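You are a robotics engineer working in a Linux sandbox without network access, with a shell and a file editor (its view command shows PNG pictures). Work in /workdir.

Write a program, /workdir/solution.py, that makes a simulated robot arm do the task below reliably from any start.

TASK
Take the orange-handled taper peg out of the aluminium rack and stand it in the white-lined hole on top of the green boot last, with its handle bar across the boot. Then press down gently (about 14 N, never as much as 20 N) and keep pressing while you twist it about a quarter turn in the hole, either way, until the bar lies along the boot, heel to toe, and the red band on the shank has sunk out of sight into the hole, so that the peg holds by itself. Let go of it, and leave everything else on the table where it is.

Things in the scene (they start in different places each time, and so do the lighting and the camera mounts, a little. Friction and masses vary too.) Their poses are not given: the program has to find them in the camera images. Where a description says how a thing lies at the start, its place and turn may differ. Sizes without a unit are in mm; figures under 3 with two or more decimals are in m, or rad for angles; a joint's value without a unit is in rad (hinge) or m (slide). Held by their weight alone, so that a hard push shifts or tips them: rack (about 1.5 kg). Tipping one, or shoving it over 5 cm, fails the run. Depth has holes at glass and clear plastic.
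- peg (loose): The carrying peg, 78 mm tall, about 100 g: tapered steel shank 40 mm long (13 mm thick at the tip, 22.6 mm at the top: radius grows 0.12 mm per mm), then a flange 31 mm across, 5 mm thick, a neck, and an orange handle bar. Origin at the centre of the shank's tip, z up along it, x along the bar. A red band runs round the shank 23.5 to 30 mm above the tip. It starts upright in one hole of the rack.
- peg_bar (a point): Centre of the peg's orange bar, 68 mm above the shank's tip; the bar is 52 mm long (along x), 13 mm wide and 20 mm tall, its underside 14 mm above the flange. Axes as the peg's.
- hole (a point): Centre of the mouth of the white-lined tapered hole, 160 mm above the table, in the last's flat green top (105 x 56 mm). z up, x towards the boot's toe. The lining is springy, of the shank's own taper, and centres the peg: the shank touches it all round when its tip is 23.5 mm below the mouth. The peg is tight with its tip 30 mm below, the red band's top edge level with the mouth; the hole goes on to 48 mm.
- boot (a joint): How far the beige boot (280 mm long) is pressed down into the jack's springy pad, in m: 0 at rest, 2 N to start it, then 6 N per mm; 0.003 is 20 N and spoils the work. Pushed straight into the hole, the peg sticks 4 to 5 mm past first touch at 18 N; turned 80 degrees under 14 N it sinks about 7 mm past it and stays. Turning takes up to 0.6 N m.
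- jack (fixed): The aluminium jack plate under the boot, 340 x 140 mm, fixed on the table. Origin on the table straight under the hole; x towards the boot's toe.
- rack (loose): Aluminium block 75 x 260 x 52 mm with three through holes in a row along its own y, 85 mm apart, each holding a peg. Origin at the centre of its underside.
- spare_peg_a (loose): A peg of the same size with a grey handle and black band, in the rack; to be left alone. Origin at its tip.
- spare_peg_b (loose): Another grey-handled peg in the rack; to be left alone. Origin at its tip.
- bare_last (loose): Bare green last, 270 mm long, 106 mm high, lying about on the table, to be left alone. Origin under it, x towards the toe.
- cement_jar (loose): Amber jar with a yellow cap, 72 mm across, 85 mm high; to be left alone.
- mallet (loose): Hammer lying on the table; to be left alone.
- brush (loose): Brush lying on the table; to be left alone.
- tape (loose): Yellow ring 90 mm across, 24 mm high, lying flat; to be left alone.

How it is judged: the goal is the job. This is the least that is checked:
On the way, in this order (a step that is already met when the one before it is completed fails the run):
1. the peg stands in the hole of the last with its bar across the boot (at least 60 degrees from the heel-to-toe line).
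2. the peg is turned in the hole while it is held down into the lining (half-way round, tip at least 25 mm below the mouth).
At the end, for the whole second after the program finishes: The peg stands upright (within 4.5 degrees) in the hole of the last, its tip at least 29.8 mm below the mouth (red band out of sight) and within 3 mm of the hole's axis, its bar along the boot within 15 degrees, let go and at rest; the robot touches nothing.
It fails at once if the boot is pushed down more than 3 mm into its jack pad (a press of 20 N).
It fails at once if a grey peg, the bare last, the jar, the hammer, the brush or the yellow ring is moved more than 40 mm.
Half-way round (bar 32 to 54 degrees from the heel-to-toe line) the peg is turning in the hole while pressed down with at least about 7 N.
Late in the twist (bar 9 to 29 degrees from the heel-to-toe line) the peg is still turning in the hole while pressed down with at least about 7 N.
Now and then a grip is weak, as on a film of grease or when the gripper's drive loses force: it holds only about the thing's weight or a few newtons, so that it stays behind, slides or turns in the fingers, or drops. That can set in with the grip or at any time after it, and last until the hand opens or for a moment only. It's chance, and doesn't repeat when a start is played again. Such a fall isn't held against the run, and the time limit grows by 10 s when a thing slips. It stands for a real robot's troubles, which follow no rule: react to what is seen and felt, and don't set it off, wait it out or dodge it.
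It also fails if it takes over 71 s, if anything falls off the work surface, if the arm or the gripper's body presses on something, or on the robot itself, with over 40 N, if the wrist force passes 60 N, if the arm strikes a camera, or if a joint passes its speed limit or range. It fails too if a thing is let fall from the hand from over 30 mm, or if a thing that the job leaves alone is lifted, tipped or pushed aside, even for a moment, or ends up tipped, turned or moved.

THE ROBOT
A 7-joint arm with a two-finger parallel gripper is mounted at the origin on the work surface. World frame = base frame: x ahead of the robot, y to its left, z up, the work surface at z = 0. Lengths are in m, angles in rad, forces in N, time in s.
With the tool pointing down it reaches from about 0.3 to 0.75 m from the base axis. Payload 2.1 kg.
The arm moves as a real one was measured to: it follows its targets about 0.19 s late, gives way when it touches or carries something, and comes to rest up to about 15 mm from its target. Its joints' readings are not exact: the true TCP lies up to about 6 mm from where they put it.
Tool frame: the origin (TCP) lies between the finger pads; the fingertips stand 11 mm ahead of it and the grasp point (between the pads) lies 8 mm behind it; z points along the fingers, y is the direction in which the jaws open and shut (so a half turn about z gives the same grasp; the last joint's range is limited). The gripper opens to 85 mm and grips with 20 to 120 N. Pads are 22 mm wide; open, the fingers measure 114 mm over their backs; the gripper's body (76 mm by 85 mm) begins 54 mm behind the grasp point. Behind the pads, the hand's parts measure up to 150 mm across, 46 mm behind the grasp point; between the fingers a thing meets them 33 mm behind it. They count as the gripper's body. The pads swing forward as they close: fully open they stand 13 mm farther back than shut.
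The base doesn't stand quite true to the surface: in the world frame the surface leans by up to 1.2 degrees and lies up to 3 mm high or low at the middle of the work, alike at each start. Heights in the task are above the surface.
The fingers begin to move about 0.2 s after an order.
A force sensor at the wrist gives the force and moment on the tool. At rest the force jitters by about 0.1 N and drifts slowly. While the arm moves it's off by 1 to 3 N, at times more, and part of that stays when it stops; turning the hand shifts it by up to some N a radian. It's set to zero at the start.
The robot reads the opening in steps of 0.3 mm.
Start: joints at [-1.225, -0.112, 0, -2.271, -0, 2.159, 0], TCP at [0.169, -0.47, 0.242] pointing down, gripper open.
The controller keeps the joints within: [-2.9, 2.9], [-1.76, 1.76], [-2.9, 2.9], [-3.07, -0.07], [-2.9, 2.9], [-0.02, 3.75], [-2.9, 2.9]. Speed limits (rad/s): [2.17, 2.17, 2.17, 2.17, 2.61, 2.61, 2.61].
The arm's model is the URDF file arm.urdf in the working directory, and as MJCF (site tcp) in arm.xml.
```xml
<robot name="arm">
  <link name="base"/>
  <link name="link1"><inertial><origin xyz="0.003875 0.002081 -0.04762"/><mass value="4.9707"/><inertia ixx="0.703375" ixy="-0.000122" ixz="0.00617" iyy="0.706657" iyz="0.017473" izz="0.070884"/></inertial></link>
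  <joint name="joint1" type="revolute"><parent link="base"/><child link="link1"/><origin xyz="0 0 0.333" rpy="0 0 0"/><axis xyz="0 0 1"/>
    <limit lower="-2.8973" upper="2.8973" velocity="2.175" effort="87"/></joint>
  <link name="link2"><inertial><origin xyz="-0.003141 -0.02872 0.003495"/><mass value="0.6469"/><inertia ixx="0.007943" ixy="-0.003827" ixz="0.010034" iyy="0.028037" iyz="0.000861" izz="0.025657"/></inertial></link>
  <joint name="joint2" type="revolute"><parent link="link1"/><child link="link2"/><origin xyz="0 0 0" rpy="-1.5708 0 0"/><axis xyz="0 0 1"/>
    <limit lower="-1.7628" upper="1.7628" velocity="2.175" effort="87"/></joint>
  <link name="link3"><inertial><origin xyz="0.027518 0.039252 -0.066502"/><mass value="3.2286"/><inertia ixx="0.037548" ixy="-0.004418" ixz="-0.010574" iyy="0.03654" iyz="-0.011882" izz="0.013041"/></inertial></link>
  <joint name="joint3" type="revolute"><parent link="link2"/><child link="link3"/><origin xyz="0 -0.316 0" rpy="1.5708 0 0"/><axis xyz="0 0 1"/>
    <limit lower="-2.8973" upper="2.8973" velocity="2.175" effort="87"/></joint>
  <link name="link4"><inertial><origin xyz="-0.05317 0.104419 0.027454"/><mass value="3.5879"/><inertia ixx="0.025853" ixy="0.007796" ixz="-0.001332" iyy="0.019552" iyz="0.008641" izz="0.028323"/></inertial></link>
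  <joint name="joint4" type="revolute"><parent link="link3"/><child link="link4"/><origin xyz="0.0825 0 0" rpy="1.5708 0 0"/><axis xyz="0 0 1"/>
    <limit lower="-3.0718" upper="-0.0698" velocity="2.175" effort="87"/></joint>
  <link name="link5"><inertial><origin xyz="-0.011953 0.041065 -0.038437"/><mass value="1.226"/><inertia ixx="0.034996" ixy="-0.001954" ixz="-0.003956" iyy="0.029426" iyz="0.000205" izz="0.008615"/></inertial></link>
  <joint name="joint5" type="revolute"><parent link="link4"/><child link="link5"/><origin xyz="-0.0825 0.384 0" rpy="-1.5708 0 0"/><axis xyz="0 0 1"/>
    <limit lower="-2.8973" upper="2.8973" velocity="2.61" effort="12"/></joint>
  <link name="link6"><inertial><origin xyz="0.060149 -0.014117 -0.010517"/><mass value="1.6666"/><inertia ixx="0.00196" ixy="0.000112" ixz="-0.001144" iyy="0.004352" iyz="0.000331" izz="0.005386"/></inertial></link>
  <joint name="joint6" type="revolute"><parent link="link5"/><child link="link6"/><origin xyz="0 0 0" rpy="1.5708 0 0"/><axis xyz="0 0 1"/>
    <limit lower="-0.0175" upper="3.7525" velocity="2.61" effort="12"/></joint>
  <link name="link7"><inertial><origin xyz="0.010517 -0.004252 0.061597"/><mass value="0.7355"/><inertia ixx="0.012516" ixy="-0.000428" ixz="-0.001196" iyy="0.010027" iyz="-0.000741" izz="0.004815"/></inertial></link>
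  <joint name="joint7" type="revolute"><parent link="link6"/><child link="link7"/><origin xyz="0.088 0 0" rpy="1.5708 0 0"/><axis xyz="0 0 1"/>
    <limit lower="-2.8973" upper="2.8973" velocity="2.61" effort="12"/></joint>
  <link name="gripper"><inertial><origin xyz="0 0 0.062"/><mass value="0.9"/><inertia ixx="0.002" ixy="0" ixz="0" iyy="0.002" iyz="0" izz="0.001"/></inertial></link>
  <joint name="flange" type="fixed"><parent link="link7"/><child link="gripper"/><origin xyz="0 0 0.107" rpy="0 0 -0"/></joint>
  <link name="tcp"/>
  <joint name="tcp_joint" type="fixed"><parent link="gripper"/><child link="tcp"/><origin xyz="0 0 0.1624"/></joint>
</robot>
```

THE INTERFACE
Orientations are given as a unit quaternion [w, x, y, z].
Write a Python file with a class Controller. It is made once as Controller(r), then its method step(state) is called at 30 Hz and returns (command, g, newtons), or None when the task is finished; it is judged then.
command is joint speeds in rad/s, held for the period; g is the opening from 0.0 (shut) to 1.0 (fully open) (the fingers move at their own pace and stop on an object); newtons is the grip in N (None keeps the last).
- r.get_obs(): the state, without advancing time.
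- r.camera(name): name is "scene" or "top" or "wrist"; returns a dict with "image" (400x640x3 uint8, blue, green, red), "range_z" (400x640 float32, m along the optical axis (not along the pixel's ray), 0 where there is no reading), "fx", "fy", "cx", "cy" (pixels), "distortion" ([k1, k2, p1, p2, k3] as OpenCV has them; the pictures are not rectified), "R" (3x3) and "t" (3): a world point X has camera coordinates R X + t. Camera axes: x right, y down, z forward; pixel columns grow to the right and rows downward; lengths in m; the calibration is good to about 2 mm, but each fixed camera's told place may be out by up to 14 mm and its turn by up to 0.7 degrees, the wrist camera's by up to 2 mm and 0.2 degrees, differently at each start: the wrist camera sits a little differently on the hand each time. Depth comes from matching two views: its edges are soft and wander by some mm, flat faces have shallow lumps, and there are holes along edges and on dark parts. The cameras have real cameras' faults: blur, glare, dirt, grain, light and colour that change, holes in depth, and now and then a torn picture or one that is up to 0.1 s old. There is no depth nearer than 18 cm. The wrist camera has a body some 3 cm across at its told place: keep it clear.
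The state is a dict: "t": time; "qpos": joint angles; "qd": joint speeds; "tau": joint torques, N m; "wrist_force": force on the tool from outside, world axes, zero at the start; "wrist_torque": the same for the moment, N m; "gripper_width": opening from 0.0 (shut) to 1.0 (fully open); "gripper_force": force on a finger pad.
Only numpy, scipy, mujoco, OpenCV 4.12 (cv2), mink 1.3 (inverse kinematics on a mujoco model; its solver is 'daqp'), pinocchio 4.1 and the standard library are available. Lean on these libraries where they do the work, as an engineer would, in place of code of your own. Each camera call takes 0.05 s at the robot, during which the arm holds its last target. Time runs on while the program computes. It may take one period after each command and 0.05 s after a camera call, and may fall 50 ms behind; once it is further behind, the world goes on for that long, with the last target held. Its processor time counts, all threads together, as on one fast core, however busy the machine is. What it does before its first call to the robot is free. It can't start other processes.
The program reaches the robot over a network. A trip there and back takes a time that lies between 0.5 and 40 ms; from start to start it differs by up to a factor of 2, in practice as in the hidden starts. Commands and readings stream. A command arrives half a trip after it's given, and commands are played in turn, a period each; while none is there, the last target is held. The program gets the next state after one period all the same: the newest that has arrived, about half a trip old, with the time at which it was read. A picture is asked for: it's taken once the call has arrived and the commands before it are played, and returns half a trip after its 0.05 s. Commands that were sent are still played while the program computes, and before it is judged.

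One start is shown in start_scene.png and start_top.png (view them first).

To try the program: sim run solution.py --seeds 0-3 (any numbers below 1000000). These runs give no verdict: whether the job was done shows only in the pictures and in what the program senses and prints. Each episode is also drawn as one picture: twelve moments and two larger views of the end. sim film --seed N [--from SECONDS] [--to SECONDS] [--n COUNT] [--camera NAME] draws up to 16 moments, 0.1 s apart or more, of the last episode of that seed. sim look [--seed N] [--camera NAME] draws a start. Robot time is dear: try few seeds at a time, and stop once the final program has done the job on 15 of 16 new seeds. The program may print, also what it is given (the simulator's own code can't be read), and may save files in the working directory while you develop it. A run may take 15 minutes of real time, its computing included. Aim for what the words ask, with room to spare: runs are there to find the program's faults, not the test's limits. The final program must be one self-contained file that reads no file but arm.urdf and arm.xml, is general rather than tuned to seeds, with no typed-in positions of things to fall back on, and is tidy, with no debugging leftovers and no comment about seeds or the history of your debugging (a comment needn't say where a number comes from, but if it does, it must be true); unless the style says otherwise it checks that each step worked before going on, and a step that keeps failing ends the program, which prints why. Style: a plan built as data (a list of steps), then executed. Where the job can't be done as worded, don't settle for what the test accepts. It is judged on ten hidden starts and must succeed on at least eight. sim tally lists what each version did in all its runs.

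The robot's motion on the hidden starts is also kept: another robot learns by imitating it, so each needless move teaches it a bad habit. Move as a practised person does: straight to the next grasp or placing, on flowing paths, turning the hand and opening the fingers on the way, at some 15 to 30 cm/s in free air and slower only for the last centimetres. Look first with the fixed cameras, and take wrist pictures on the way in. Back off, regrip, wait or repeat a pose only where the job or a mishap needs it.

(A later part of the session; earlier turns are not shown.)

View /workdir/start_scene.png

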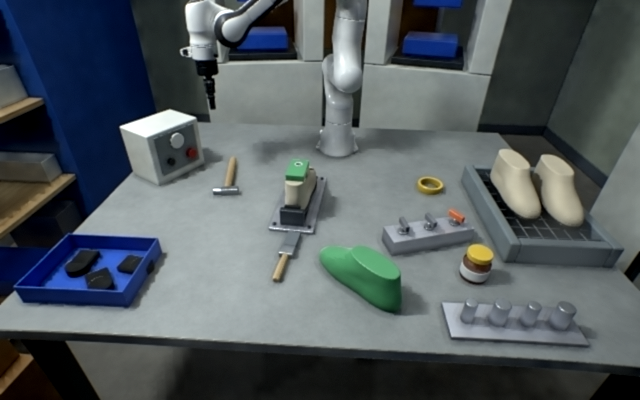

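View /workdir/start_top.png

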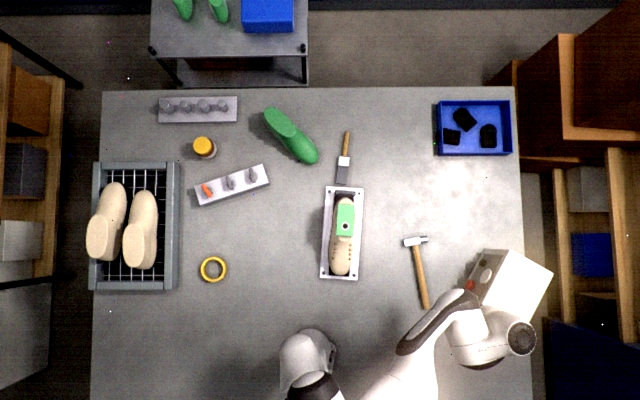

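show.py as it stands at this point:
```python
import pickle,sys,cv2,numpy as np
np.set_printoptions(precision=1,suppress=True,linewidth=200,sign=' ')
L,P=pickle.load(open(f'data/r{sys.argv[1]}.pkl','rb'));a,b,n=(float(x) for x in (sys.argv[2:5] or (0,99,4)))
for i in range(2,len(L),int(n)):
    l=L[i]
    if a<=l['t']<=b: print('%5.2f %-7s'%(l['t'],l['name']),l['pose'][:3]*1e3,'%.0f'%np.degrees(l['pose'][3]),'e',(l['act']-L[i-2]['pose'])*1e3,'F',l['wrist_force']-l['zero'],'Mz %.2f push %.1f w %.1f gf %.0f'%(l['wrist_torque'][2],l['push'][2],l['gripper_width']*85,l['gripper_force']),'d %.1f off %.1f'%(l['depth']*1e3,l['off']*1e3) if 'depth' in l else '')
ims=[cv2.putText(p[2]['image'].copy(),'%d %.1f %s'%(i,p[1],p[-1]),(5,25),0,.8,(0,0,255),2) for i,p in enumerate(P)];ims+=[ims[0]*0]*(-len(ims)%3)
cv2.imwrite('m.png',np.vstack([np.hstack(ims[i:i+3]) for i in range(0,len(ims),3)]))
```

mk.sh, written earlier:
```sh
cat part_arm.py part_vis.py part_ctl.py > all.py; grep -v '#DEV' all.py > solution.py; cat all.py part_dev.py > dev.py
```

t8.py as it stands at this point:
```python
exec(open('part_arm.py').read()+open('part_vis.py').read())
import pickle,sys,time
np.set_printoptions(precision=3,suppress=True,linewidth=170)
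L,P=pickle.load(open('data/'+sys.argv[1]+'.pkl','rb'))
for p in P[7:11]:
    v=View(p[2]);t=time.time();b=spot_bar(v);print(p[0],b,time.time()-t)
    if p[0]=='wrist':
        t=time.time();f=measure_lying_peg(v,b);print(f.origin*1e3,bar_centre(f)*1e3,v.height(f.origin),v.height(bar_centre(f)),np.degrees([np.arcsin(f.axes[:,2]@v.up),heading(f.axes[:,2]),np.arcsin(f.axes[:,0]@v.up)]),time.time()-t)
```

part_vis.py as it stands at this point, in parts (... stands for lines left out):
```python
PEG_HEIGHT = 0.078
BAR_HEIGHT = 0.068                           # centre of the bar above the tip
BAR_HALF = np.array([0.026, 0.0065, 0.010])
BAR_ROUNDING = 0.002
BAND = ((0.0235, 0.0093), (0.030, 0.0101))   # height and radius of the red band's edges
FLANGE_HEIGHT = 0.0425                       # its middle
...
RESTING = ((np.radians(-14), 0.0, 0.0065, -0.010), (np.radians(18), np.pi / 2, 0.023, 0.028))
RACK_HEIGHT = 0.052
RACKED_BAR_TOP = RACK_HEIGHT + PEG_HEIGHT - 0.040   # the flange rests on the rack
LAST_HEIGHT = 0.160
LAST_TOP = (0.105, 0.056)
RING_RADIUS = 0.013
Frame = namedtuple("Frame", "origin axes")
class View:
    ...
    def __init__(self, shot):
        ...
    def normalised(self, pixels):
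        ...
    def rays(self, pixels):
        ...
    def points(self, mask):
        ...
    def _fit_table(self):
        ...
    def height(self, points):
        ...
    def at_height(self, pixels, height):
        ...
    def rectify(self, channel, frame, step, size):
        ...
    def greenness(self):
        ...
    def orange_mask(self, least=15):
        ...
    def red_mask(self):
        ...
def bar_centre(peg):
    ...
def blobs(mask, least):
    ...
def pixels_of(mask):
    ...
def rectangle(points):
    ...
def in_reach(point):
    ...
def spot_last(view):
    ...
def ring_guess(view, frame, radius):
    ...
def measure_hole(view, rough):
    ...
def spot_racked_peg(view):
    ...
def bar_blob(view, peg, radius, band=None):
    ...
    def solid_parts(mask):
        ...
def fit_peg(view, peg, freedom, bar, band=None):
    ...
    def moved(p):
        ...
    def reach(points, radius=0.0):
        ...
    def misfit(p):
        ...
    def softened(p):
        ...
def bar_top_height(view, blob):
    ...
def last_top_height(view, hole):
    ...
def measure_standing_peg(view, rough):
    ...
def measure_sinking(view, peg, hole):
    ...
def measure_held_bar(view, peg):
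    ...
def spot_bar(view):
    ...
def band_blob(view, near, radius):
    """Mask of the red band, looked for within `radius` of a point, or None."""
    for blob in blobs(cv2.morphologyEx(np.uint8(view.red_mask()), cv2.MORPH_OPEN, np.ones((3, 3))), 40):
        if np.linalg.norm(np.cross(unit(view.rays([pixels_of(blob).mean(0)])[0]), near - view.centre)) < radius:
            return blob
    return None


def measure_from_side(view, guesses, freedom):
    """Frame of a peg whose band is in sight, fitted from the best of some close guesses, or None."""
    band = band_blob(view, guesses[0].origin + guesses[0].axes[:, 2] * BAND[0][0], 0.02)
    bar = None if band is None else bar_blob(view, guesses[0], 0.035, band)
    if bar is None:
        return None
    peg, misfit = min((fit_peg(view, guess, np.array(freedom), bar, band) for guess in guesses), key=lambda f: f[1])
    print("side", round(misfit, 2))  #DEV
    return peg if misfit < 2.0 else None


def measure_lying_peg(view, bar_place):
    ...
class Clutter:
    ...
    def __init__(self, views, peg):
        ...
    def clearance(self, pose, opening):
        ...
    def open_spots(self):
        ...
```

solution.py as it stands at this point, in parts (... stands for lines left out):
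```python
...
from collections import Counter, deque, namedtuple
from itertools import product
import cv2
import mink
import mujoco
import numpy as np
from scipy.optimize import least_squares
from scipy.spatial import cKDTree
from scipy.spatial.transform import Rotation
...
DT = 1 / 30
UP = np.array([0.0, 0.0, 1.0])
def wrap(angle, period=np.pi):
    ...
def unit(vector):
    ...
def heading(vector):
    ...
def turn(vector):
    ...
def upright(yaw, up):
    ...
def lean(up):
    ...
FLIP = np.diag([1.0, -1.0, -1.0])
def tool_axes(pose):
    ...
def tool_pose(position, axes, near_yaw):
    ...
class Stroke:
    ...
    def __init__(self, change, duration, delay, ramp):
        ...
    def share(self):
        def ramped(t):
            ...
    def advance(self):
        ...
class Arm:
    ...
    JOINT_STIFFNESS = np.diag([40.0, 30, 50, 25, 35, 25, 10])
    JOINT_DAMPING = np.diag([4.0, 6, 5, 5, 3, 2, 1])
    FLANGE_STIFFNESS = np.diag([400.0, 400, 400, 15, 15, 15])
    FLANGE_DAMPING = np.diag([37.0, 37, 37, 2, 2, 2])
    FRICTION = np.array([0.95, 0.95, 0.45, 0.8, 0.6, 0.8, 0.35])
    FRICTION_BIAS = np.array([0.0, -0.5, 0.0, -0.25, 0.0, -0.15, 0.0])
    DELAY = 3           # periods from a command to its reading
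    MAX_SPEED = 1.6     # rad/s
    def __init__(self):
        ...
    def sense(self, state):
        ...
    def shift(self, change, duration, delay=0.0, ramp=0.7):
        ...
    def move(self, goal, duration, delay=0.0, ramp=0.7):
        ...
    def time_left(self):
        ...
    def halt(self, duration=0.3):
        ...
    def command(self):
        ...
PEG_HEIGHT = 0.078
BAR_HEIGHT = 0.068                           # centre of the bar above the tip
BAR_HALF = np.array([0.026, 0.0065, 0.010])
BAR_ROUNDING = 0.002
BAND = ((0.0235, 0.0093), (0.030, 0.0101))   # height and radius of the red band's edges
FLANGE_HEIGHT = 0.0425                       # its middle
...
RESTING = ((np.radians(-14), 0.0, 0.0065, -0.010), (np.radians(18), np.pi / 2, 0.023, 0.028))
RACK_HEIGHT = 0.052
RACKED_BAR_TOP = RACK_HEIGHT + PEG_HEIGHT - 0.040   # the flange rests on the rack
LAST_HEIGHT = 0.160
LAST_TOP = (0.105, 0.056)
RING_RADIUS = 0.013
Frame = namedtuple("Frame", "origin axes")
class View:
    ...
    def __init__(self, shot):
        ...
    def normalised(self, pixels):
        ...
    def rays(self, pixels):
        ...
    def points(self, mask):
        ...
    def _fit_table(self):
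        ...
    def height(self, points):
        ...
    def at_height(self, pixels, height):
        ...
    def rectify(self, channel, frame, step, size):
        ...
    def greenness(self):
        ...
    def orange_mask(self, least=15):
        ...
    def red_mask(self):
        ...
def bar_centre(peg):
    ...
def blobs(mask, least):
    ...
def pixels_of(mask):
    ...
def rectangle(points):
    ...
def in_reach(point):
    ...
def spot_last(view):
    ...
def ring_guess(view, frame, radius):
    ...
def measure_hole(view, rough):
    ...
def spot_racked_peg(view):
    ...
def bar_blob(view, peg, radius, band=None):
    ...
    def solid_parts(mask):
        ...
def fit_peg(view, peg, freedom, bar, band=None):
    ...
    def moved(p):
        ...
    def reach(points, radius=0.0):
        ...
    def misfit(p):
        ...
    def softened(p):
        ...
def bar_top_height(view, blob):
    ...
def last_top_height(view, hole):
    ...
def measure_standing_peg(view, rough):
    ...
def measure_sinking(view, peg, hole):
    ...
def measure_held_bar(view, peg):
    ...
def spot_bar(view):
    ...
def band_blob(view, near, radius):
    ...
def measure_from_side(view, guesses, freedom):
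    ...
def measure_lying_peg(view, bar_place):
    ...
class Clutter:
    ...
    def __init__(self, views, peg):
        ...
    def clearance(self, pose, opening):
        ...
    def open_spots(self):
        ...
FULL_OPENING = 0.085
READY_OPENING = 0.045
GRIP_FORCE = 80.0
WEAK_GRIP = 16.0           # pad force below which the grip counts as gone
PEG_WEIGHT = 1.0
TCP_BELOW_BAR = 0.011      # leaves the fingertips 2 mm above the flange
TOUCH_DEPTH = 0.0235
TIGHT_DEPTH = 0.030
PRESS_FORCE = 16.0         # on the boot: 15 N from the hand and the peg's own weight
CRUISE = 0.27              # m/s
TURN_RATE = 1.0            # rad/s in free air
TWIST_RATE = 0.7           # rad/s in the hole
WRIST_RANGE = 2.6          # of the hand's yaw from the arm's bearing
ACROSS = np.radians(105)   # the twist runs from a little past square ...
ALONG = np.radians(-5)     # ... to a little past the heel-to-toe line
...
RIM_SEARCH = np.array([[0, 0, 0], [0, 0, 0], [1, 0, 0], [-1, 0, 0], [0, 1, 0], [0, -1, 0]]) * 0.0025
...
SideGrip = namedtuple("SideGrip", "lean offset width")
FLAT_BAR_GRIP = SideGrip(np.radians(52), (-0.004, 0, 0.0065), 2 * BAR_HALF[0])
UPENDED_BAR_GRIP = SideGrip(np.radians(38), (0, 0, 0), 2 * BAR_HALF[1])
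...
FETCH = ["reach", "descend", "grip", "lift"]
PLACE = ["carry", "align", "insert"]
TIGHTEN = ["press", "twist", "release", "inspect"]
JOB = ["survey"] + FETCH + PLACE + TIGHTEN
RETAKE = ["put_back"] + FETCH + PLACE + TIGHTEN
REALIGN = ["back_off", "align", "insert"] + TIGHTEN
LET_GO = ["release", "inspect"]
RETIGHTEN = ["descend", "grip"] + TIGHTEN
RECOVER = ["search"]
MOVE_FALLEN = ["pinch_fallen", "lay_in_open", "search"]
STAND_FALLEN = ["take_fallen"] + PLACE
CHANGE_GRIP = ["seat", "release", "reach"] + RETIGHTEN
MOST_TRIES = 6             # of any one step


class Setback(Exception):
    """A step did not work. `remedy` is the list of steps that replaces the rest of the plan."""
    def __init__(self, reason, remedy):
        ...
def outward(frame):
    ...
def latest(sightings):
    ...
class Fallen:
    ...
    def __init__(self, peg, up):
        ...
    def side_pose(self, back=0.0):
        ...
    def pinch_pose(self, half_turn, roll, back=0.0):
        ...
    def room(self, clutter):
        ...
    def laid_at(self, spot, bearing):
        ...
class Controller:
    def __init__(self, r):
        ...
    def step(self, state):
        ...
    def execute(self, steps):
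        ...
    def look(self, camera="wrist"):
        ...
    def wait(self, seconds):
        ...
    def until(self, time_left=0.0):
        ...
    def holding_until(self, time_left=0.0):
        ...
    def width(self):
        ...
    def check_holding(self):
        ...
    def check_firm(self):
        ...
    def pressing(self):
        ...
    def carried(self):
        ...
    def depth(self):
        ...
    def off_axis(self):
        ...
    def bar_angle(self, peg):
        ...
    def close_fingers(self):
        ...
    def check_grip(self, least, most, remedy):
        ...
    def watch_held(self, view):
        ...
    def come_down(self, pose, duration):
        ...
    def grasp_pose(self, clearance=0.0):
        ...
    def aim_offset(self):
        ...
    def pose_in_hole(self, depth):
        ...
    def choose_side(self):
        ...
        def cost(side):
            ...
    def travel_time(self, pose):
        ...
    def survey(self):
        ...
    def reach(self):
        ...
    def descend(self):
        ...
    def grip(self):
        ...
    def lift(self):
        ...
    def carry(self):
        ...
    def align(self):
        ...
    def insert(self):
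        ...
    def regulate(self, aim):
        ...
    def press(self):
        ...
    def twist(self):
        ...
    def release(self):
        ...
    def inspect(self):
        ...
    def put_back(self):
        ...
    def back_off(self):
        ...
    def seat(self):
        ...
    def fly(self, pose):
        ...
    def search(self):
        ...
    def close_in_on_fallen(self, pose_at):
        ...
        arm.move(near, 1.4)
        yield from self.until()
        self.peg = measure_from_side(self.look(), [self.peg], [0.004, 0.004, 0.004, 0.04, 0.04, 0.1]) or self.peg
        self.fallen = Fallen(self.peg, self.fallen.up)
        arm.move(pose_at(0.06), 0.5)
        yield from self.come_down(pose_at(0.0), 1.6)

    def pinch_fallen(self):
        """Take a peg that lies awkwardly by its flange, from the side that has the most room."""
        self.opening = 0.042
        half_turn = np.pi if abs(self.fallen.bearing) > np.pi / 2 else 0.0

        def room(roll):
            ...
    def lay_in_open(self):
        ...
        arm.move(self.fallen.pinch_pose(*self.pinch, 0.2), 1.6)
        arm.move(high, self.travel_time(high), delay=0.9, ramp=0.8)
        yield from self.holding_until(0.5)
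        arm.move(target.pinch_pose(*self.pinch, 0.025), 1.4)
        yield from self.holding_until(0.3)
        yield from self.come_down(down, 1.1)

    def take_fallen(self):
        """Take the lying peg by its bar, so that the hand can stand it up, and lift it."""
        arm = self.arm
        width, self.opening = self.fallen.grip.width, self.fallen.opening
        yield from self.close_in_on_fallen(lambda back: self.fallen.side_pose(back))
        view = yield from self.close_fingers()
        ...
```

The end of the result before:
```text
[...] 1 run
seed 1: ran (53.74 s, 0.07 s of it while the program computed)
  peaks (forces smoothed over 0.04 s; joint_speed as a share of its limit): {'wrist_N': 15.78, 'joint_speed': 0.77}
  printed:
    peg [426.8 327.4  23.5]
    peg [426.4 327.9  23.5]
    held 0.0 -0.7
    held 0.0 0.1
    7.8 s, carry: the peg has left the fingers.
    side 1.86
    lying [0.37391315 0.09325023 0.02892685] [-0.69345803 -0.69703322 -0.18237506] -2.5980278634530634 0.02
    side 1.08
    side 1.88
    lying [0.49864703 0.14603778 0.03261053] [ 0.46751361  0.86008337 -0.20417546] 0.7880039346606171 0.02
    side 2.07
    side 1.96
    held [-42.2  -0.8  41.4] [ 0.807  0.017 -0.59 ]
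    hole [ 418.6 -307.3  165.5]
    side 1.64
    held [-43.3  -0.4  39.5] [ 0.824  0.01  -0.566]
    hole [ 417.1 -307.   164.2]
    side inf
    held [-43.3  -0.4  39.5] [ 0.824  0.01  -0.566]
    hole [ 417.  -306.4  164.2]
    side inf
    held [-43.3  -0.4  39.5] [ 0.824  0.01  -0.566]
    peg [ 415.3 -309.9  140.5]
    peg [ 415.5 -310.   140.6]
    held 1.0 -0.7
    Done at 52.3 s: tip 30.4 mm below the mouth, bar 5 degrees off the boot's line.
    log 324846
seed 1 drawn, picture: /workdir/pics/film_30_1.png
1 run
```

```bash
cd /workdir; cp data/r946661.pkl data/f4.pkl; cp data/r324846.pkl data/f5.pkl; cat > t11.py <<'E'
exec(open('all.py').read())
import pickle
np.set_printoptions(precision=3,suppress=True,linewidth=170)
ims=[]
for fn in('f4','f5'):
  L,P=pickle.load(open(f'data/{fn}.pkl','rb'))
  idx=[i for i,p in enumerate(P) if p[-1] in('search','take_fallen','pinch_fallen','align') and p[0]=='wrist'][:10 if fn=='f5' else 6]
  for i in idx:
    v=View(P[i][2]);pl=spot_bar(v);im=v.image.copy()
    if pl is not None and P[i][-1]=='search':
        peg=measure_lying_peg(v,pl);print(fn,i,pl,peg and peg.axes[:,2])
    c=np.array([325,250])
    band=next(blobs(v.red_mask(),40),None) if pl is None else band_blob(v,pl,.07)
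    if band is not None:
        c=pixels_of(band).mean(0).astype(int)
        bar=None if pl is None else bar_blob(v,Frame(pl-UP*BAR_HEIGHT,np.eye(3)),.035,band)
        for b,col in((band,(0,255,0)),(bar,(255,255,0))):
            if b is not None: im[b&~(cv2.erode(np.uint8(b),np.ones((3,3)))>0)]=col
    im=cv2.getRectSubPix(im,(200,200),(float(c[0]),float(c[1]+30)))
    ims.append(cv2.putText(cv2.resize(im,(400,400)),'%s %d %s'%(fn,i,P[i][-1]),(5,20),0,.6,(0,0,255),2))
ims+=[ims[0]*0]*(-len(ims)%4)
cv2.imwrite('m.png',np.vstack([np.hstack(ims[i:i+4]) for i in range(0,len(ims),4)]))
E
python t11.py
```

View /workdir/m.png

```text
f4 6 [ 0.501 -0.057  0.055] None
side 0.88
f4 7 [ 0.502 -0.05   0.058] [ 0.314 -0.897  0.312]
side 2.16
f4 10 [0.461 0.128 0.06 ] None
side 2.1
f4 11 [0.463 0.129 0.061] None
side 0.88
f5 6 [0.326 0.045 0.023] [-0.673 -0.706 -0.221]
side 1.86
f5 7 [0.325 0.047 0.023] [-0.693 -0.697 -0.182]
side 1.88
f5 10 [0.53  0.208 0.025] [ 0.466  0.853 -0.235]
side 1.88
f5 11 [0.53  0.206 0.025] [ 0.468  0.86  -0.204]
```

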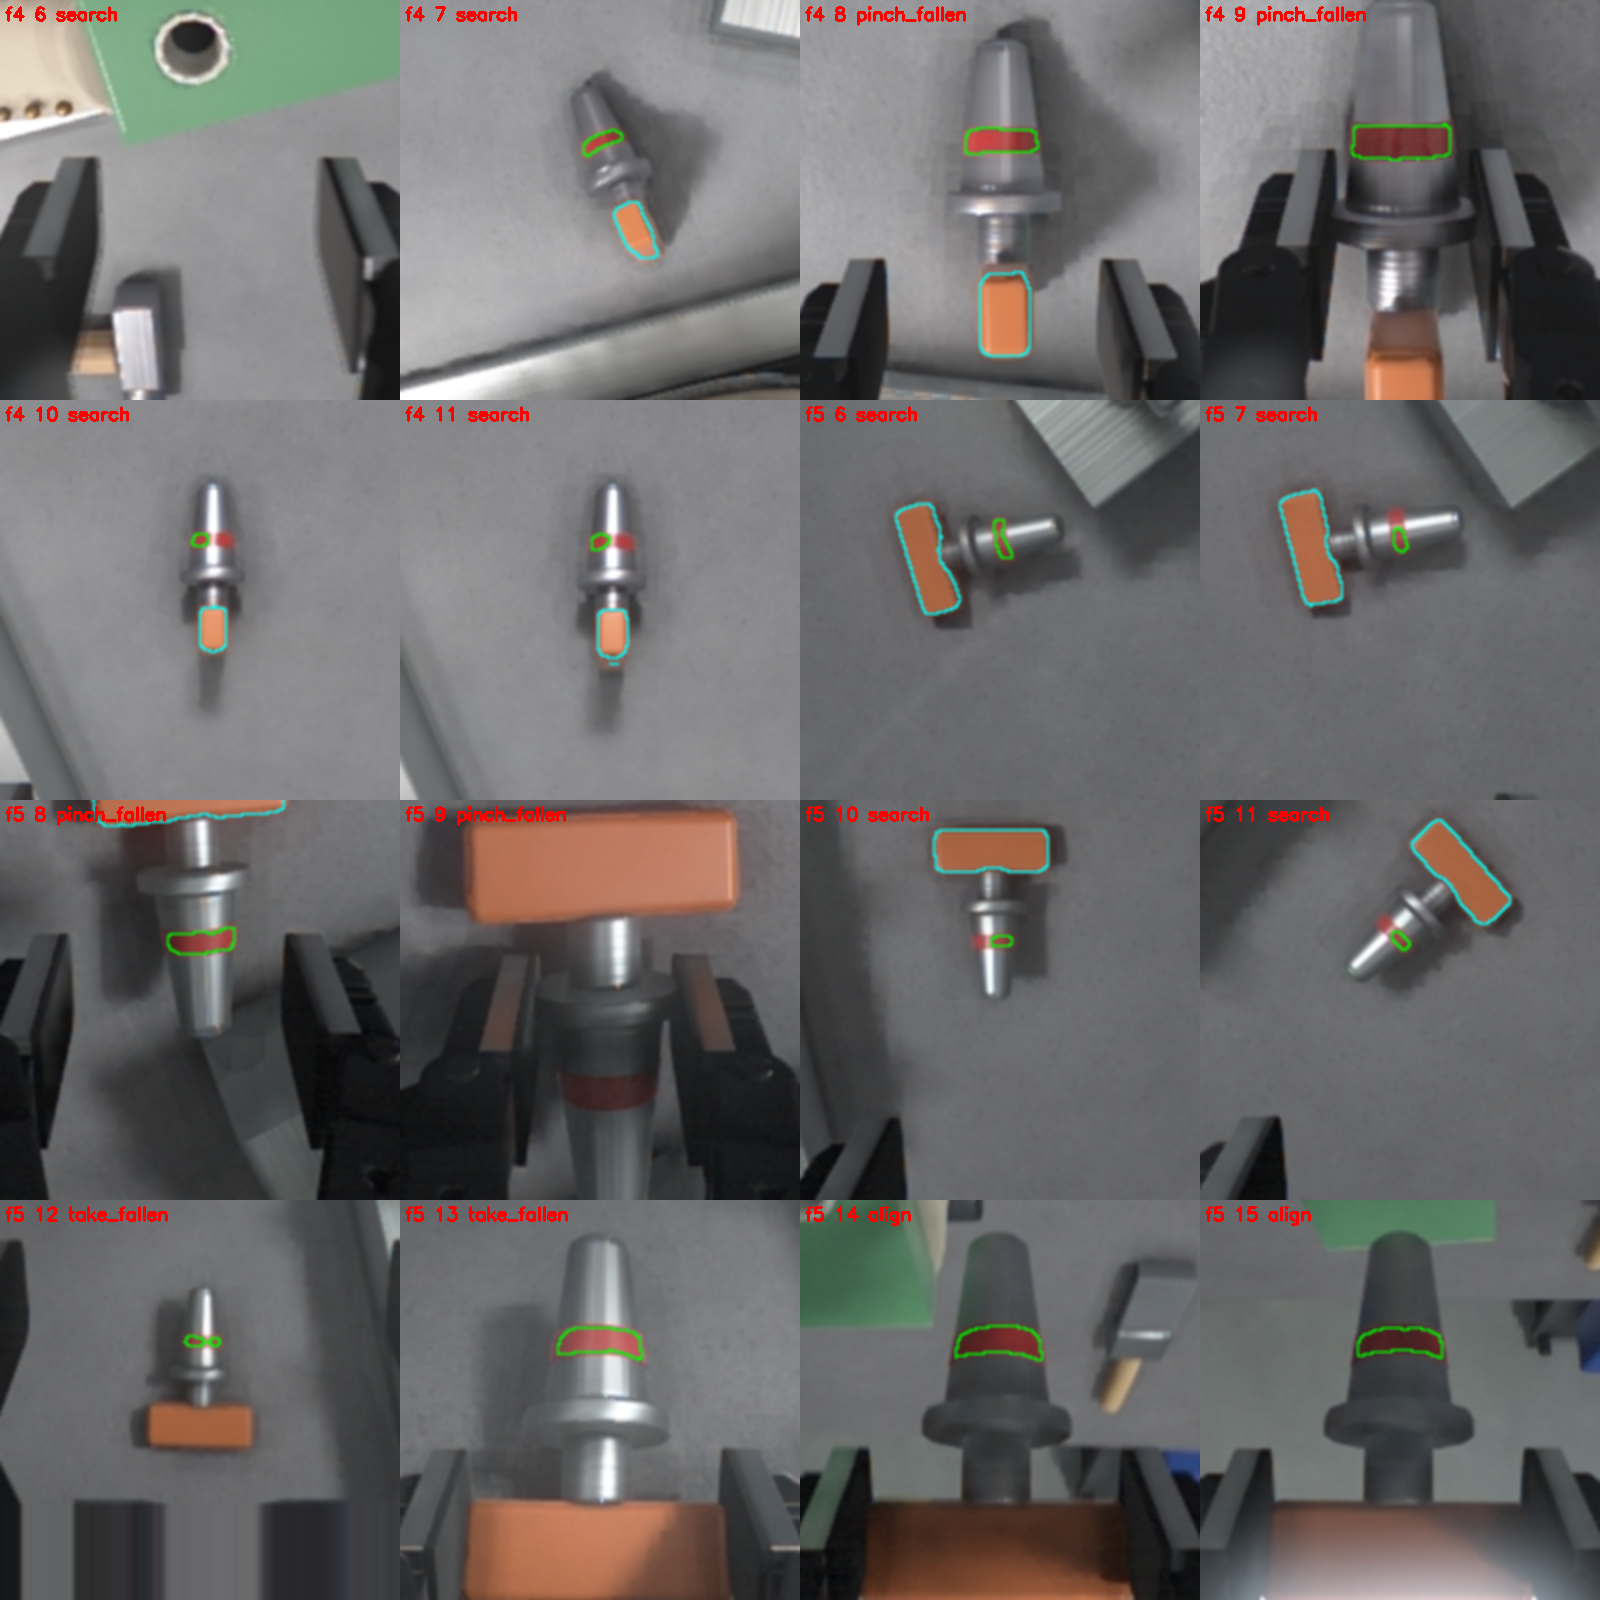

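```bash
cd /workdir; python - <<'E'
s=open('part_vis.py').read()
a=s.index("    for blob in blobs(cv2.morphologyEx(np.uint8(view.red_mask())");b=s.index("def measure_from_side")
s=s[:a]+'''    redness = view.red - view.green
    reddish = (redness > 10) & (view.green - view.blue < 0.2 * redness)
    for blob in blobs(view.red_mask(), 25):
        if np.linalg.norm(np.cross(unit(view.rays([pixels_of(blob).mean(0)])[0]), near - view.centre)) < radius:
            # A highlight along the shank can split the band: bridge it.
            band = np.uint8(reddish & (redness > 0.4 * np.median(redness[blob])))
            band = cv2.morphologyEx(cv2.morphologyEx(band, cv2.MORPH_OPEN, np.ones((3, 3))),
                                    cv2.MORPH_CLOSE, np.ones((9, 9)))
            return next((part for part in blobs(band, 40) if (part & blob).any()), None)
    return None


'''+s[b:]
s=s.replace("return peg if misfit < 2.0 else None","return peg if misfit < 2.5 else None")
open('part_vis.py','w').write(s)
E
sh mk.sh; python t11.py | grep side | tr '\n' ' '; python t8.py f1 | grep side;  python t8.py f2 | grep side
(cat dev.py exp.py; echo DROP=32) > dev2.py; sim run dev2.py --seeds 8
cat > exp2.py <<'E'

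_B2=Controller
class Controller(_B2):
    slack=False
    def twist(s):
        for k,_ in enumerate(super().twist()):
            if not s.slack and k==35: s.opening=.0145;s.slack=True
            yield
    def aim_offset(s):
        return super().aim_offset()+(np.array([.006,0,0]) if s.rim_hits==0 and not s.in_hole else 0)
E
cat dev.py exp2.py > dev3.py; sim run dev3.py --seeds 2 | grep -v -E "^    (held|peg|hole) "; python show.py 276423 9.5 19.5 4 | cut -c1-175
```

```text
side 0.6 side 0.41 side 0.48 side 0.54 side 0.51 side 0.49 side 0.53 side 0.57
side 0.58
side 0.59
side 0.62
side 0.58
side 0.56
seed 8: ran (52.11 s, 0.07 s of it while the program computed)
  peaks (forces smoothed over 0.04 s; joint_speed as a share of its limit): {'wrist_N': 15.42, 'joint_speed': 0.52}
  printed:
    peg [587.9  63.6  20.5]
    peg [587.8  64.5  20.4]
    held -0.3 -0.1
    held 0.3 -0.1
    7.5 s, carry: the peg has left the fingers.
    side 0.6
    lying [0.48119228 0.00558681 0.01349023] [ 0.31928345 -0.89830451  0.30183949] -1.240903036798242 -0.1079846102907543
    side 1.31
    side 0.58
    lying [0.43168791 0.07927227 0.01638606] [0.50427348 0.81074081 0.29733414] 0.8327537512032626 0.02
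    side 1.1
    side 1.74
    held [-36.5  -0.6  66.2] [ 0.607  0.009 -0.795]
    hole [ 504.6 -172.1  168.4]
    side 1.52
    held [-37.1   0.1  58.4] [ 0.577 -0.002 -0.817]
    hole [ 504.6 -171.7  168.2]
    side 1.38
    held [-37.2   0.1  56.8] [ 0.566  0.    -0.824]
    hole [ 504.5 -171.   167.9]
    side 3.71
    held [-37.2   0.1  56.8] [ 0.566  0.    -0.824]
    peg [ 502.1 -172.1  141.6]
    peg [ 502.3 -171.6  141.8]
    held 0.7 0.0
    40.1 s, press: the grip has given way.
    42.1 s, inspect: not tight yet: tip 24.7 mm below the mouth, bar 76 degrees off the boot's line.
    peg [ 501.6 -172.7  141.4]
    peg [ 501.9 -171.6  141.4]
    held 0.7 -0.1
    Done at 50.7 s: tip 30.4 mm below the mouth, bar 5 degrees off the boot's line.
    log 946661
seed 8 drawn, picture: /workdir/pics/film_31_8.png
1 run
seed 2: ran (27.31 s, 0.05 s of it while the program computed)
  peaks (forces smoothed over 0.04 s; joint_speed as a share of its limit): {'wrist_N': 15.15, 'joint_speed': 0.32}
  printed:
    10.6 s, insert: the tip is stopped short.
    16.6 s, twist: the grip has given way.
    18.6 s, inspect: not tight yet: tip 29.5 mm below the mouth, bar 60 degrees off the boot's line.
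    Done at 25.9 s: tip 30.6 mm below the mouth, bar 4 degrees off the boot's line.
    log 276423
seed 2 drawn, picture: /workdir/pics/film_32_2.png
1 run
 9.54 align   [ 427.6 -169.   242.2] -123 e [-0.9  1.9  0.6  1.1  7.8 -3.4] F [-0.5 -1.6 -1. ] Mz 0.03 push 0.0 w 11.8 gf 78 d -22.7 off 2.1
 9.68 insert  [ 427.6 -168.9  237.6] -123 e [-0.1  1.3  1.1  0.1  6.1 -2.9] F [-0.   0.   0.4] Mz 0.01 push 0.0 w 11.8 gf 78 d -17.3 off 1.0
 9.86 insert  [ 427.7 -168.6  235.1] -123 e [ 0.8  0.7  0.2 -0.2  4.9 -1.6] F [-0.2 -0.  -0.1] Mz 0.01 push 0.0 w 11.8 gf 78 d -13.1 off 0.9
 9.99 insert  [ 427.7 -168.4  232.9] -123 e [ 0.6  0.3  1.4 -0.   3.9 -0.9] F [-0.5  0.1  0.6] Mz 0.03 push 0.0 w 11.8 gf 78 d -12.2 off 0.8
10.12 insert  [ 427.7 -168.4  229.2] -123 e [ 0.2  0.3  2.6  0.3  2.8 -1.8] F [-0.2 -0.4  0.5] Mz 0.01 push 0.0 w 11.8 gf 78 d -10.5 off 0.5
10.26 insert  [ 427.7 -168.4  224.9] -123 e [-0.3  0.4  2.7  0.6  1.9 -2.3] F [-0.4 -0.6  1. ] Mz 0.02 push 0.0 w 11.8 gf 78 d -6.5 off 0.5
10.39 insert  [ 427.7 -168.5  220.5] -123 e [-0.4  0.4  1.6  0.8  1.9 -1.7] F [-0.8  0.   0.4] Mz 0.02 push 0.0 w 11.8 gf 78 d -1.0 off 0.6
10.53 insert  [ 427.7 -168.5  216.1] -123 e [-0.4  0.4  1.9  1.   2.  -0. ] F [-2.1  0.5  5.1] Mz 0.05 push 0.0 w 11.8 gf 79 d 3.0 off 0.6
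10.66 back_off [ 427.7 -168.5  217.2] -123 e [-0.4  0.3  4.5  1.   1.5  0.1] F [-2.6  0.6  5.7] Mz 0.03 push 0.0 w 11.8 gf 79 d 3.2 off 5.6
10.79 back_off [ 427.7 -168.5  226.5] -123 e [-0.3  0.3 -0.3  1.   1.  -1.2] F [-3.5  0.6  3.1] Mz 0.04 push 0.0 w 11.8 gf 79 d 2.7 off 5.8
10.93 back_off [ 427.7 -168.5  239.3] -123 e [ 0.6  0.  -8.2  1.2 -0.6 -5.1] F [-0.3 -0.2  0.2] Mz 0.02 push 0.0 w 11.8 gf 78 d -1.4 off 6.9
11.06 back_off [ 427.7 -168.5  252.1] -123 e [ 1.1 -0.  -9.4  1.5  0.4 -2.1] F [-0.7 -0.1  0.8] Mz 0.02 push 0.0 w 11.8 gf 78 d -13.0 off 7.2
11.19 back_off [ 427.7 -168.5  261.4] -123 e [ 1.7 -0.3 -6.9  1.3  0.4 -1.7] F [-0.7 -0.1  1.6] Mz 0.00 push 0.0 w 11.8 gf 78 d -27.5 off 7.7
11.32 align   [ 427.6 -168.5  263.3] -123 e [ 1.9 -0.4 -1.1  1.2 -0.3 -3.5] F [-1.1 -0.3  1. ] Mz 0.01 push 0.0 w 11.8 gf 78 d -38.7 off 8.1
11.46 align   [ 427.5 -168.5  262.7] -123 e [ 1.7 -0.3  0.9  1.1 -0.6 -4.1] F [-0.3 -0.   0.2] Mz 0.02 push 0.0 w 11.8 gf 78 d -40.7 off 7.9
11.59 align   [ 427.1 -168.5  260.6] -123 e [ 1.4 -0.1  1.4  1.2  0.  -2.7] F [-0.1  0.1  0.2] Mz 0.02 push 0.0 w 11.8 gf 78 d -40.0 off 7.2
11.78 align   [ 426.2 -168.7  256.7] -123 e [-0.9  1.1  0.6  1.2  2.9  4.6] F [-0.3  0.1  0.7] Mz 0.02 push 0.0 w 11.8 gf 78 d -36.2 off 4.2
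11.91 align   [ 425.  -169.   251.5] -123 e [-0.6  1.5  1.8  0.8  2.6  2.6] F [-0.   0.2  0.8] Mz 0.03 push 0.0 w 11.8 gf 78 d -32.7 off 3.6
12.09 align   [ 423.8 -168.9  245.8] -123 e [-0.7  0.7  0.1 -1.8  1.3 -0.8] F [-0.7  0.3  0.3] Mz 0.01 push 0.0 w 11.8 gf 78 d -25.4 off 2.2
12.22 align   [ 422.7 -168.7  240.8] -123 e [-0.5  0.4  0.2 -2.7  1.2 -0. ] F [ 0.6 -0.7  0.4] Mz 0.00 push 0.0 w 11.8 gf 78 d -20.1 off 1.2
12.36 align   [ 421.9 -168.7  237.3] -123 e [ 0.1  0.4  0.6 -2.6  0.9 -0.2] F [-0.3  0.3  0.4] Mz 0.01 push 0.0 w 11.8 gf 78 d -16.1 off 0.9
12.55 insert  [ 421.7 -168.5  235.4] -123 e [ 0.1  0.6  0.1 -2.6  0.8 -0.6] F [-0.2 -0.2 -0.3] Mz 0.02 push 0.0 w 11.8 gf 78 d -13.0 off 0.2
12.68 insert  [ 421.9 -168.2  233.5] -123 e [-0.2  0.3  1.5 -2.6  0.8 -0.4] F [-0.3 -0.   0.2] Mz 0.02 push 0.0 w 11.8 gf 78 d -12.8 off 0.4
12.82 insert  [ 421.9 -168.2  230.3] -123 e [ 0.1  0.1  2.9 -2.4  0.8 -0.5] F [-0.3  0.5  0.7] Mz 0.03 push 0.0 w 11.8 gf 78 d -11.7 off 0.2
12.95 insert  [ 421.9 -168.3  226. ] -123 e [ 0.6  0.   2.8 -2.4  0.5 -1.3] F [-0.1 -0.5  0.5] Mz 0.02 push 0.0 w 11.8 gf 78 d -7.7 off 0.6
13.08 insert  [ 421.9 -168.3  221.6] -123 e [ 0.5  0.1  1.3 -2.3  0.7 -0.8] F [-0.2  0.4 -0.2] Mz -0.00 push 0.0 w 11.8 gf 78 d -1.8 off 0.5
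13.22 insert  [ 421.9 -168.3  217.2] -123 e [ 0.3  0.2  0.4 -2.1  0.9  0.1] F [-0.4 -0.2 -0.3] Mz 0.03 push 0.0 w 11.8 gf 78 d 3.5 off 0.4
13.35 insert  [ 421.9 -168.4  212.8] -123 e [ 0.2  0.2  0.3 -1.9  0.8  0.2] F [-0.1  0.3 -0.8] Mz 0.02 push 0.0 w 11.8 gf 78 d 7.9 off 0.3
13.48 insert  [ 421.9 -168.4  208.5] -123 e [ 0.2  0.3  0.7 -1.9  0.7 -0.1] F [-0.3  0.1  0.1] Mz 0.01 push 0.0 w 11.8 gf 78 d 11.9 off 0.4
13.62 insert  [ 421.9 -168.4  204.4] -123 e [ 0.2  0.3  1.  -1.8  0.6 -0.4] F [-0.2 -0.5  0.6] Mz 0.01 push 0.0 w 11.8 gf 78 d 15.9 off 0.4
13.75 insert  [ 421.9 -168.4  201.8] -123 e [ 0.2  0.4  0.6 -1.7  0.6 -0.4] F [-0.2 -0.2 -0.7] Mz 0.03 push 0.0 w 11.8 gf 78 d 19.8 off 0.4
13.88 insert  [ 421.9 -168.4  200.9] -123 e [ 0.   0.5 -0.  -1.5  0.9  0.6] F [-0.5  0.5 -0.1] Mz 0.01 push 0.0 w 11.8 gf 78 d 22.2 off 0.5
14.07 press   [ 421.9 -168.4  200.8] -123 e [-0.   0.5  0.1 -1.4  1.   1. ] F [ 0.   0.2 -0.1] Mz 0.01 push -0.9 w 11.8 gf 78 d 22.4 off 0.6
14.20 press   [ 421.9 -168.4  200.3] -123 e [-0.1  0.6  0.1 -1.4  1.1  1.2] F [-0.1  0.   0.2] Mz 0.02 push -2.7 w 11.8 gf 78 d 22.5 off 0.7
14.33 press   [ 421.9 -168.4  199.3] -123 e [-0.2  0.7 -0.9 -1.2  1.3  1.7] F [ 0.9  1.3  0.9] Mz 0.01 push -4.9 w 11.8 gf 78 d 24.3 off 0.9
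14.47 press   [ 421.8 -168.4  197.8] -123 e [-0.2  0.8 -1.2 -1.   1.6  2.4] F [-0.5  0.6  5.5] Mz 0.03 push -6.7 w 11.8 gf 79 d 26.0 off 0.9
14.60 press   [ 421.8 -168.5  196.2] -123 e [-0.2  0.8 -0.2 -1.   1.5  2.3] F [-0.5  0.9  7.5] Mz 0.02 push -8.2 w 11.8 gf 79 d 26.6 off 1.0
14.73 press   [ 421.8 -168.5  195.2] -123 e [-0.3  0.9  0.4 -1.   1.2  1.5] F [-0.4  0.9  9.4] Mz 0.01 push -9.7 w 11.8 gf 79 d 27.3 off 1.0
14.87 press   [ 421.8 -168.5  194.7] -123 e [-0.4  0.9  0.7 -0.9  1.   1. ] F [-0.3  0.9 10.4] Mz 0.01 push -11.3 w 11.8 gf 80 d 27.7 off 1.0
15.00 press   [ 421.8 -168.5  194.7] -123 e [-0.4  0.9  0.5 -1.   1.   0.9] F [-0.4  0.9 11.7] Mz 0.01 push -13.2 w 11.8 gf 80 d 28.1 off 1.1
15.13 press   [ 421.8 -168.5  194.7] -123 e [-0.4  0.9 -0.1 -1.   1.2  1.3] F [-0.3  1.  13.6] Mz 0.02 push -14.4 w 11.8 gf 80 d 28.6 off 1.1
15.27 twist   [ 421.8 -168.5  194.7] -123 e [-0.4  0.9 -0.5 -1.   1.4  1.8] F [-0.4  1.  14.5] Mz 0.02 push -14.8 w 11.8 gf 80 d 29.1 off 1.1
15.40 twist   [ 421.8 -168.5  194.7] -122 e [-0.4  0.9 -0.5 -5.4  1.4  1.9] F [-0.2  0.9 14.8] Mz 0.01 push -15.3 w 11.8 gf 80 d 29.1 off 1.2
15.53 twist   [ 421.8 -168.5  194.6] -119 e [ -0.4   0.9  -0.7 -19.    1.5   2. ] F [-0.4  0.7 14.5] Mz -0.05 push -15.6 w 11.8 gf 80 d 29.4 off 1.1
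15.67 twist   [ 421.8 -168.5  194.4] -115 e [ -0.3   0.9  -1.  -32.    1.5   2.1] F [  0.7   1.6  15.2] Mz -0.12 push -15.9 w 11.8 gf 80 d 29.8 off 1.1
15.80 twist   [ 421.8 -168.5  194.2] -109 e [ -0.2   0.9  -1.1 -34.1   1.4   1.9] F [  0.4   1.6  16.4] Mz -0.12 push -15.9 w 11.8 gf 80 d 30.1 off 1.1
15.93 twist   [ 421.8 -168.5  194. ] -104 e [ -0.    0.8  -1.1 -29.    1.2   1.5] F [  1.3   1.   15.6] Mz -0.12 push -15.9 w 11.8 gf 80 d 30.3 off 1.0
16.07 twist   [ 421.8 -168.5  193.8] -99 e [  0.1   0.8  -1.2 -25.3   1.1   1.1] F [  1.1   1.6  15.1] Mz -0.14 push -16.2 w 11.8 gf 80 d 30.6 off 1.1
16.20 twist   [ 421.8 -168.5  193.6] -93 e [  0.2   0.7  -1.3 -24.    1.    0.9] F [  1.    0.7  14.9] Mz -0.17 push -16.5 w 11.8 gf 80 d 30.9 off 1.1
16.33 twist   [ 421.8 -168.5  193.4] -88 e [  0.3   0.8  -1.4 -23.3   0.9   0.7] F [  1.8   1.3  16.2] Mz -0.13 push -16.6 w 11.8 gf 80 d 31.1 off 1.3
16.47 twist   [ 421.8 -168.5  193.2] -82 e [  0.5   0.8  -1.4 -22.8   0.7   0.2] F [  1.4   0.5  15.3] Mz -0.19 push -16.7 w 11.8 gf 80 d 31.4 off 1.4
16.60 twist   [ 421.8 -168.5  193. ] -77 e [  0.6   0.8  -1.4 -23.    0.6   0.1] F [  1.2   0.9  15.9] Mz -0.10 push -16.8 w 11.8 gf 80 d 31.6 off 1.6
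16.73 release [ 421.8 -168.5  193.1] -75 e [ 0.3  0.9 -4.6 -7.3  1.   1. ] F [ 1.4 -0.6 15.5] Mz -0.13 push -14.8 w 14.5 gf 9 d 34.9 off 1.6
16.87 release [ 421.8 -168.5  193.8] -75 e [ 0.6  0.7 -4.4 21.3  0.6 -0. ] F [-0.2  0.7 12.9] Mz -0.09 push -9.9 w 14.5 gf 8 d 34.4 off 1.7
17.00 release [ 421.8 -168.5  194.6] -75 e [ 0.7  0.7 -4.2 18.   0.1 -1.3] F [ 1.1  0.4  6.8] Mz -0.05 push -4.2 w 14.5 gf 5 d 33.3 off 1.7
17.13 release [ 421.8 -168.5  195. ] -75 e [ 0.8  0.6 -3.7 13.6 -0.4 -2.5] F [ 0.7  0.8  1.5] Mz -0.03 push -0.5 w 14.5 gf 2 d 32.2 off 1.8
17.27 release [ 421.8 -168.5  195. ] -75 e [ 1.2  0.5 -2.9 10.7 -0.9 -4. ] F [ 0.9  1.   0.7] Mz -0.00 push 0.0 w 14.5 gf 0 d 31.2 off 2.1
17.40 release [ 421.8 -168.5  195.1] -75 e [ 1.7  0.3 -1.4  7.8 -1.9 -6.2] F [ 0.7  0.8  1.2] Mz -0.00 push 0.0 w 22.9 gf 0 d 29.7 off 2.5
17.53 release [ 421.8 -168.4  197.9] -75 e [ 2.   0.1 -1.7  5.3 -2.3 -7.4] F [ 0.8  1.   0.7] Mz -0.00 push 0.0 w 42.6 gf 0 d 29.1 off 2.9
17.67 release [ 421.9 -168.4  207.2] -75 e [ 2.1 -0.1 -3.8  3.5 -2.3 -7.1] F [ 0.1  0.8  0. ] Mz -0.00 push 0.0 w 44.9 gf 0 d 25.4 off 3.0
17.80 release [ 421.9 -168.3  223.1] -75 e [ 1.9 -0.3 -5.3  2.9 -1.7 -5.3] F [ 0.5 -0.   0.5] Mz 0.01 push 0.0 w 44.9 gf 0 d 14.2 off 2.7
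17.93 release [ 422.  -168.2  242.2] -75 e [ 1.8 -0.4 -5.1  2.7 -1.7 -4.8] F [ 0.4 -0.1  0.6] Mz -0.01 push 0.0 w 44.9 gf 0 d -4.2 off 2.5
18.07 release [ 422.  -168.1  259.3] -75 e [ 1.6 -0.6 -2.9  2.3 -2.1 -5.2] F [ 1.2  0.9  2.1] Mz 0.00 push 0.0 w 44.9 gf 0 d -25.1 off 2.3
18.20 release [ 422.  -168.   270.4] -75 e [ 1.3 -0.6  0.2  2.1 -2.5 -5.6] F [ 1.4 -0.1  1.9] Mz -0.01 push 0.0 w 44.9 gf 0 d -42.6 off 2.0
18.33 release [ 422.  -168.   274.6] -75 e [ 1.  -0.6  2.4  2.  -2.5 -5.5] F [ 1.1  0.7  1.6] Mz -0.01 push 0.0 w 44.9 gf 0 d -52.3 off 1.8
18.47 inspect [ 422.1 -168.   275. ] -75 e [ 0.9 -0.6  2.3  1.9 -2.2 -4.6] F [ 0.6  1.   1.2] Mz -0.00 push 0.0 w 44.9 gf 0 d -54.0 off 1.6
18.70 descend [ 422.1 -168.   274.5] -75 e [ 0.7 -0.5  1.3  2.2 -1.3 -2.5] F [ 0.8  0.5  1.1] Mz 0.00 push 0.0 w 44.9 gf 0 d -52.9 off 1.3
18.83 descend [ 422.4 -168.2  271.5] -76 e [ 0.2 -0.2  2.1  5.  -0.6 -1.2] F [ 1.3  1.   1. ] Mz -0.00 push 0.0 w 44.9 gf 0 d -52.3 off 0.8
19.02 descend [ 422.8 -168.5  264.2] -77 e [-1.2  0.4  1.4 -0.1  1.4  2.5] F [ 0.7  1.   0.3] Mz 0.01 push 0.0 w 44.9 gf 0 d -46.5 off 0.7
19.15 descend [ 423.1 -168.8  252.5] -78 e [-1.2  0.6  3.2  1.   2.   3.1] F [ 1.1  0.4  1.7] Mz -0.01 push 0.0 w 44.9 gf 0 d -38.7 off 0.5
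19.28 descend [ 423.2 -168.9  237.7] -78 e [-0.8  0.3  4.8 -2.6  0.5  2.1] F [ 1.  -0.   1.5] Mz 0.01 push 0.0 w 44.9 gf 0 d -26.9 off 0.7
19.42 descend [ 423.2 -168.9  222.2] -78 e [-0.6  0.3  4.8 -3.1  0.3  1.4] F [ 0.5  0.7 -0.1] Mz -0.01 push 0.0 w 44.9 gf 0 d -11.4 off 1.0
```

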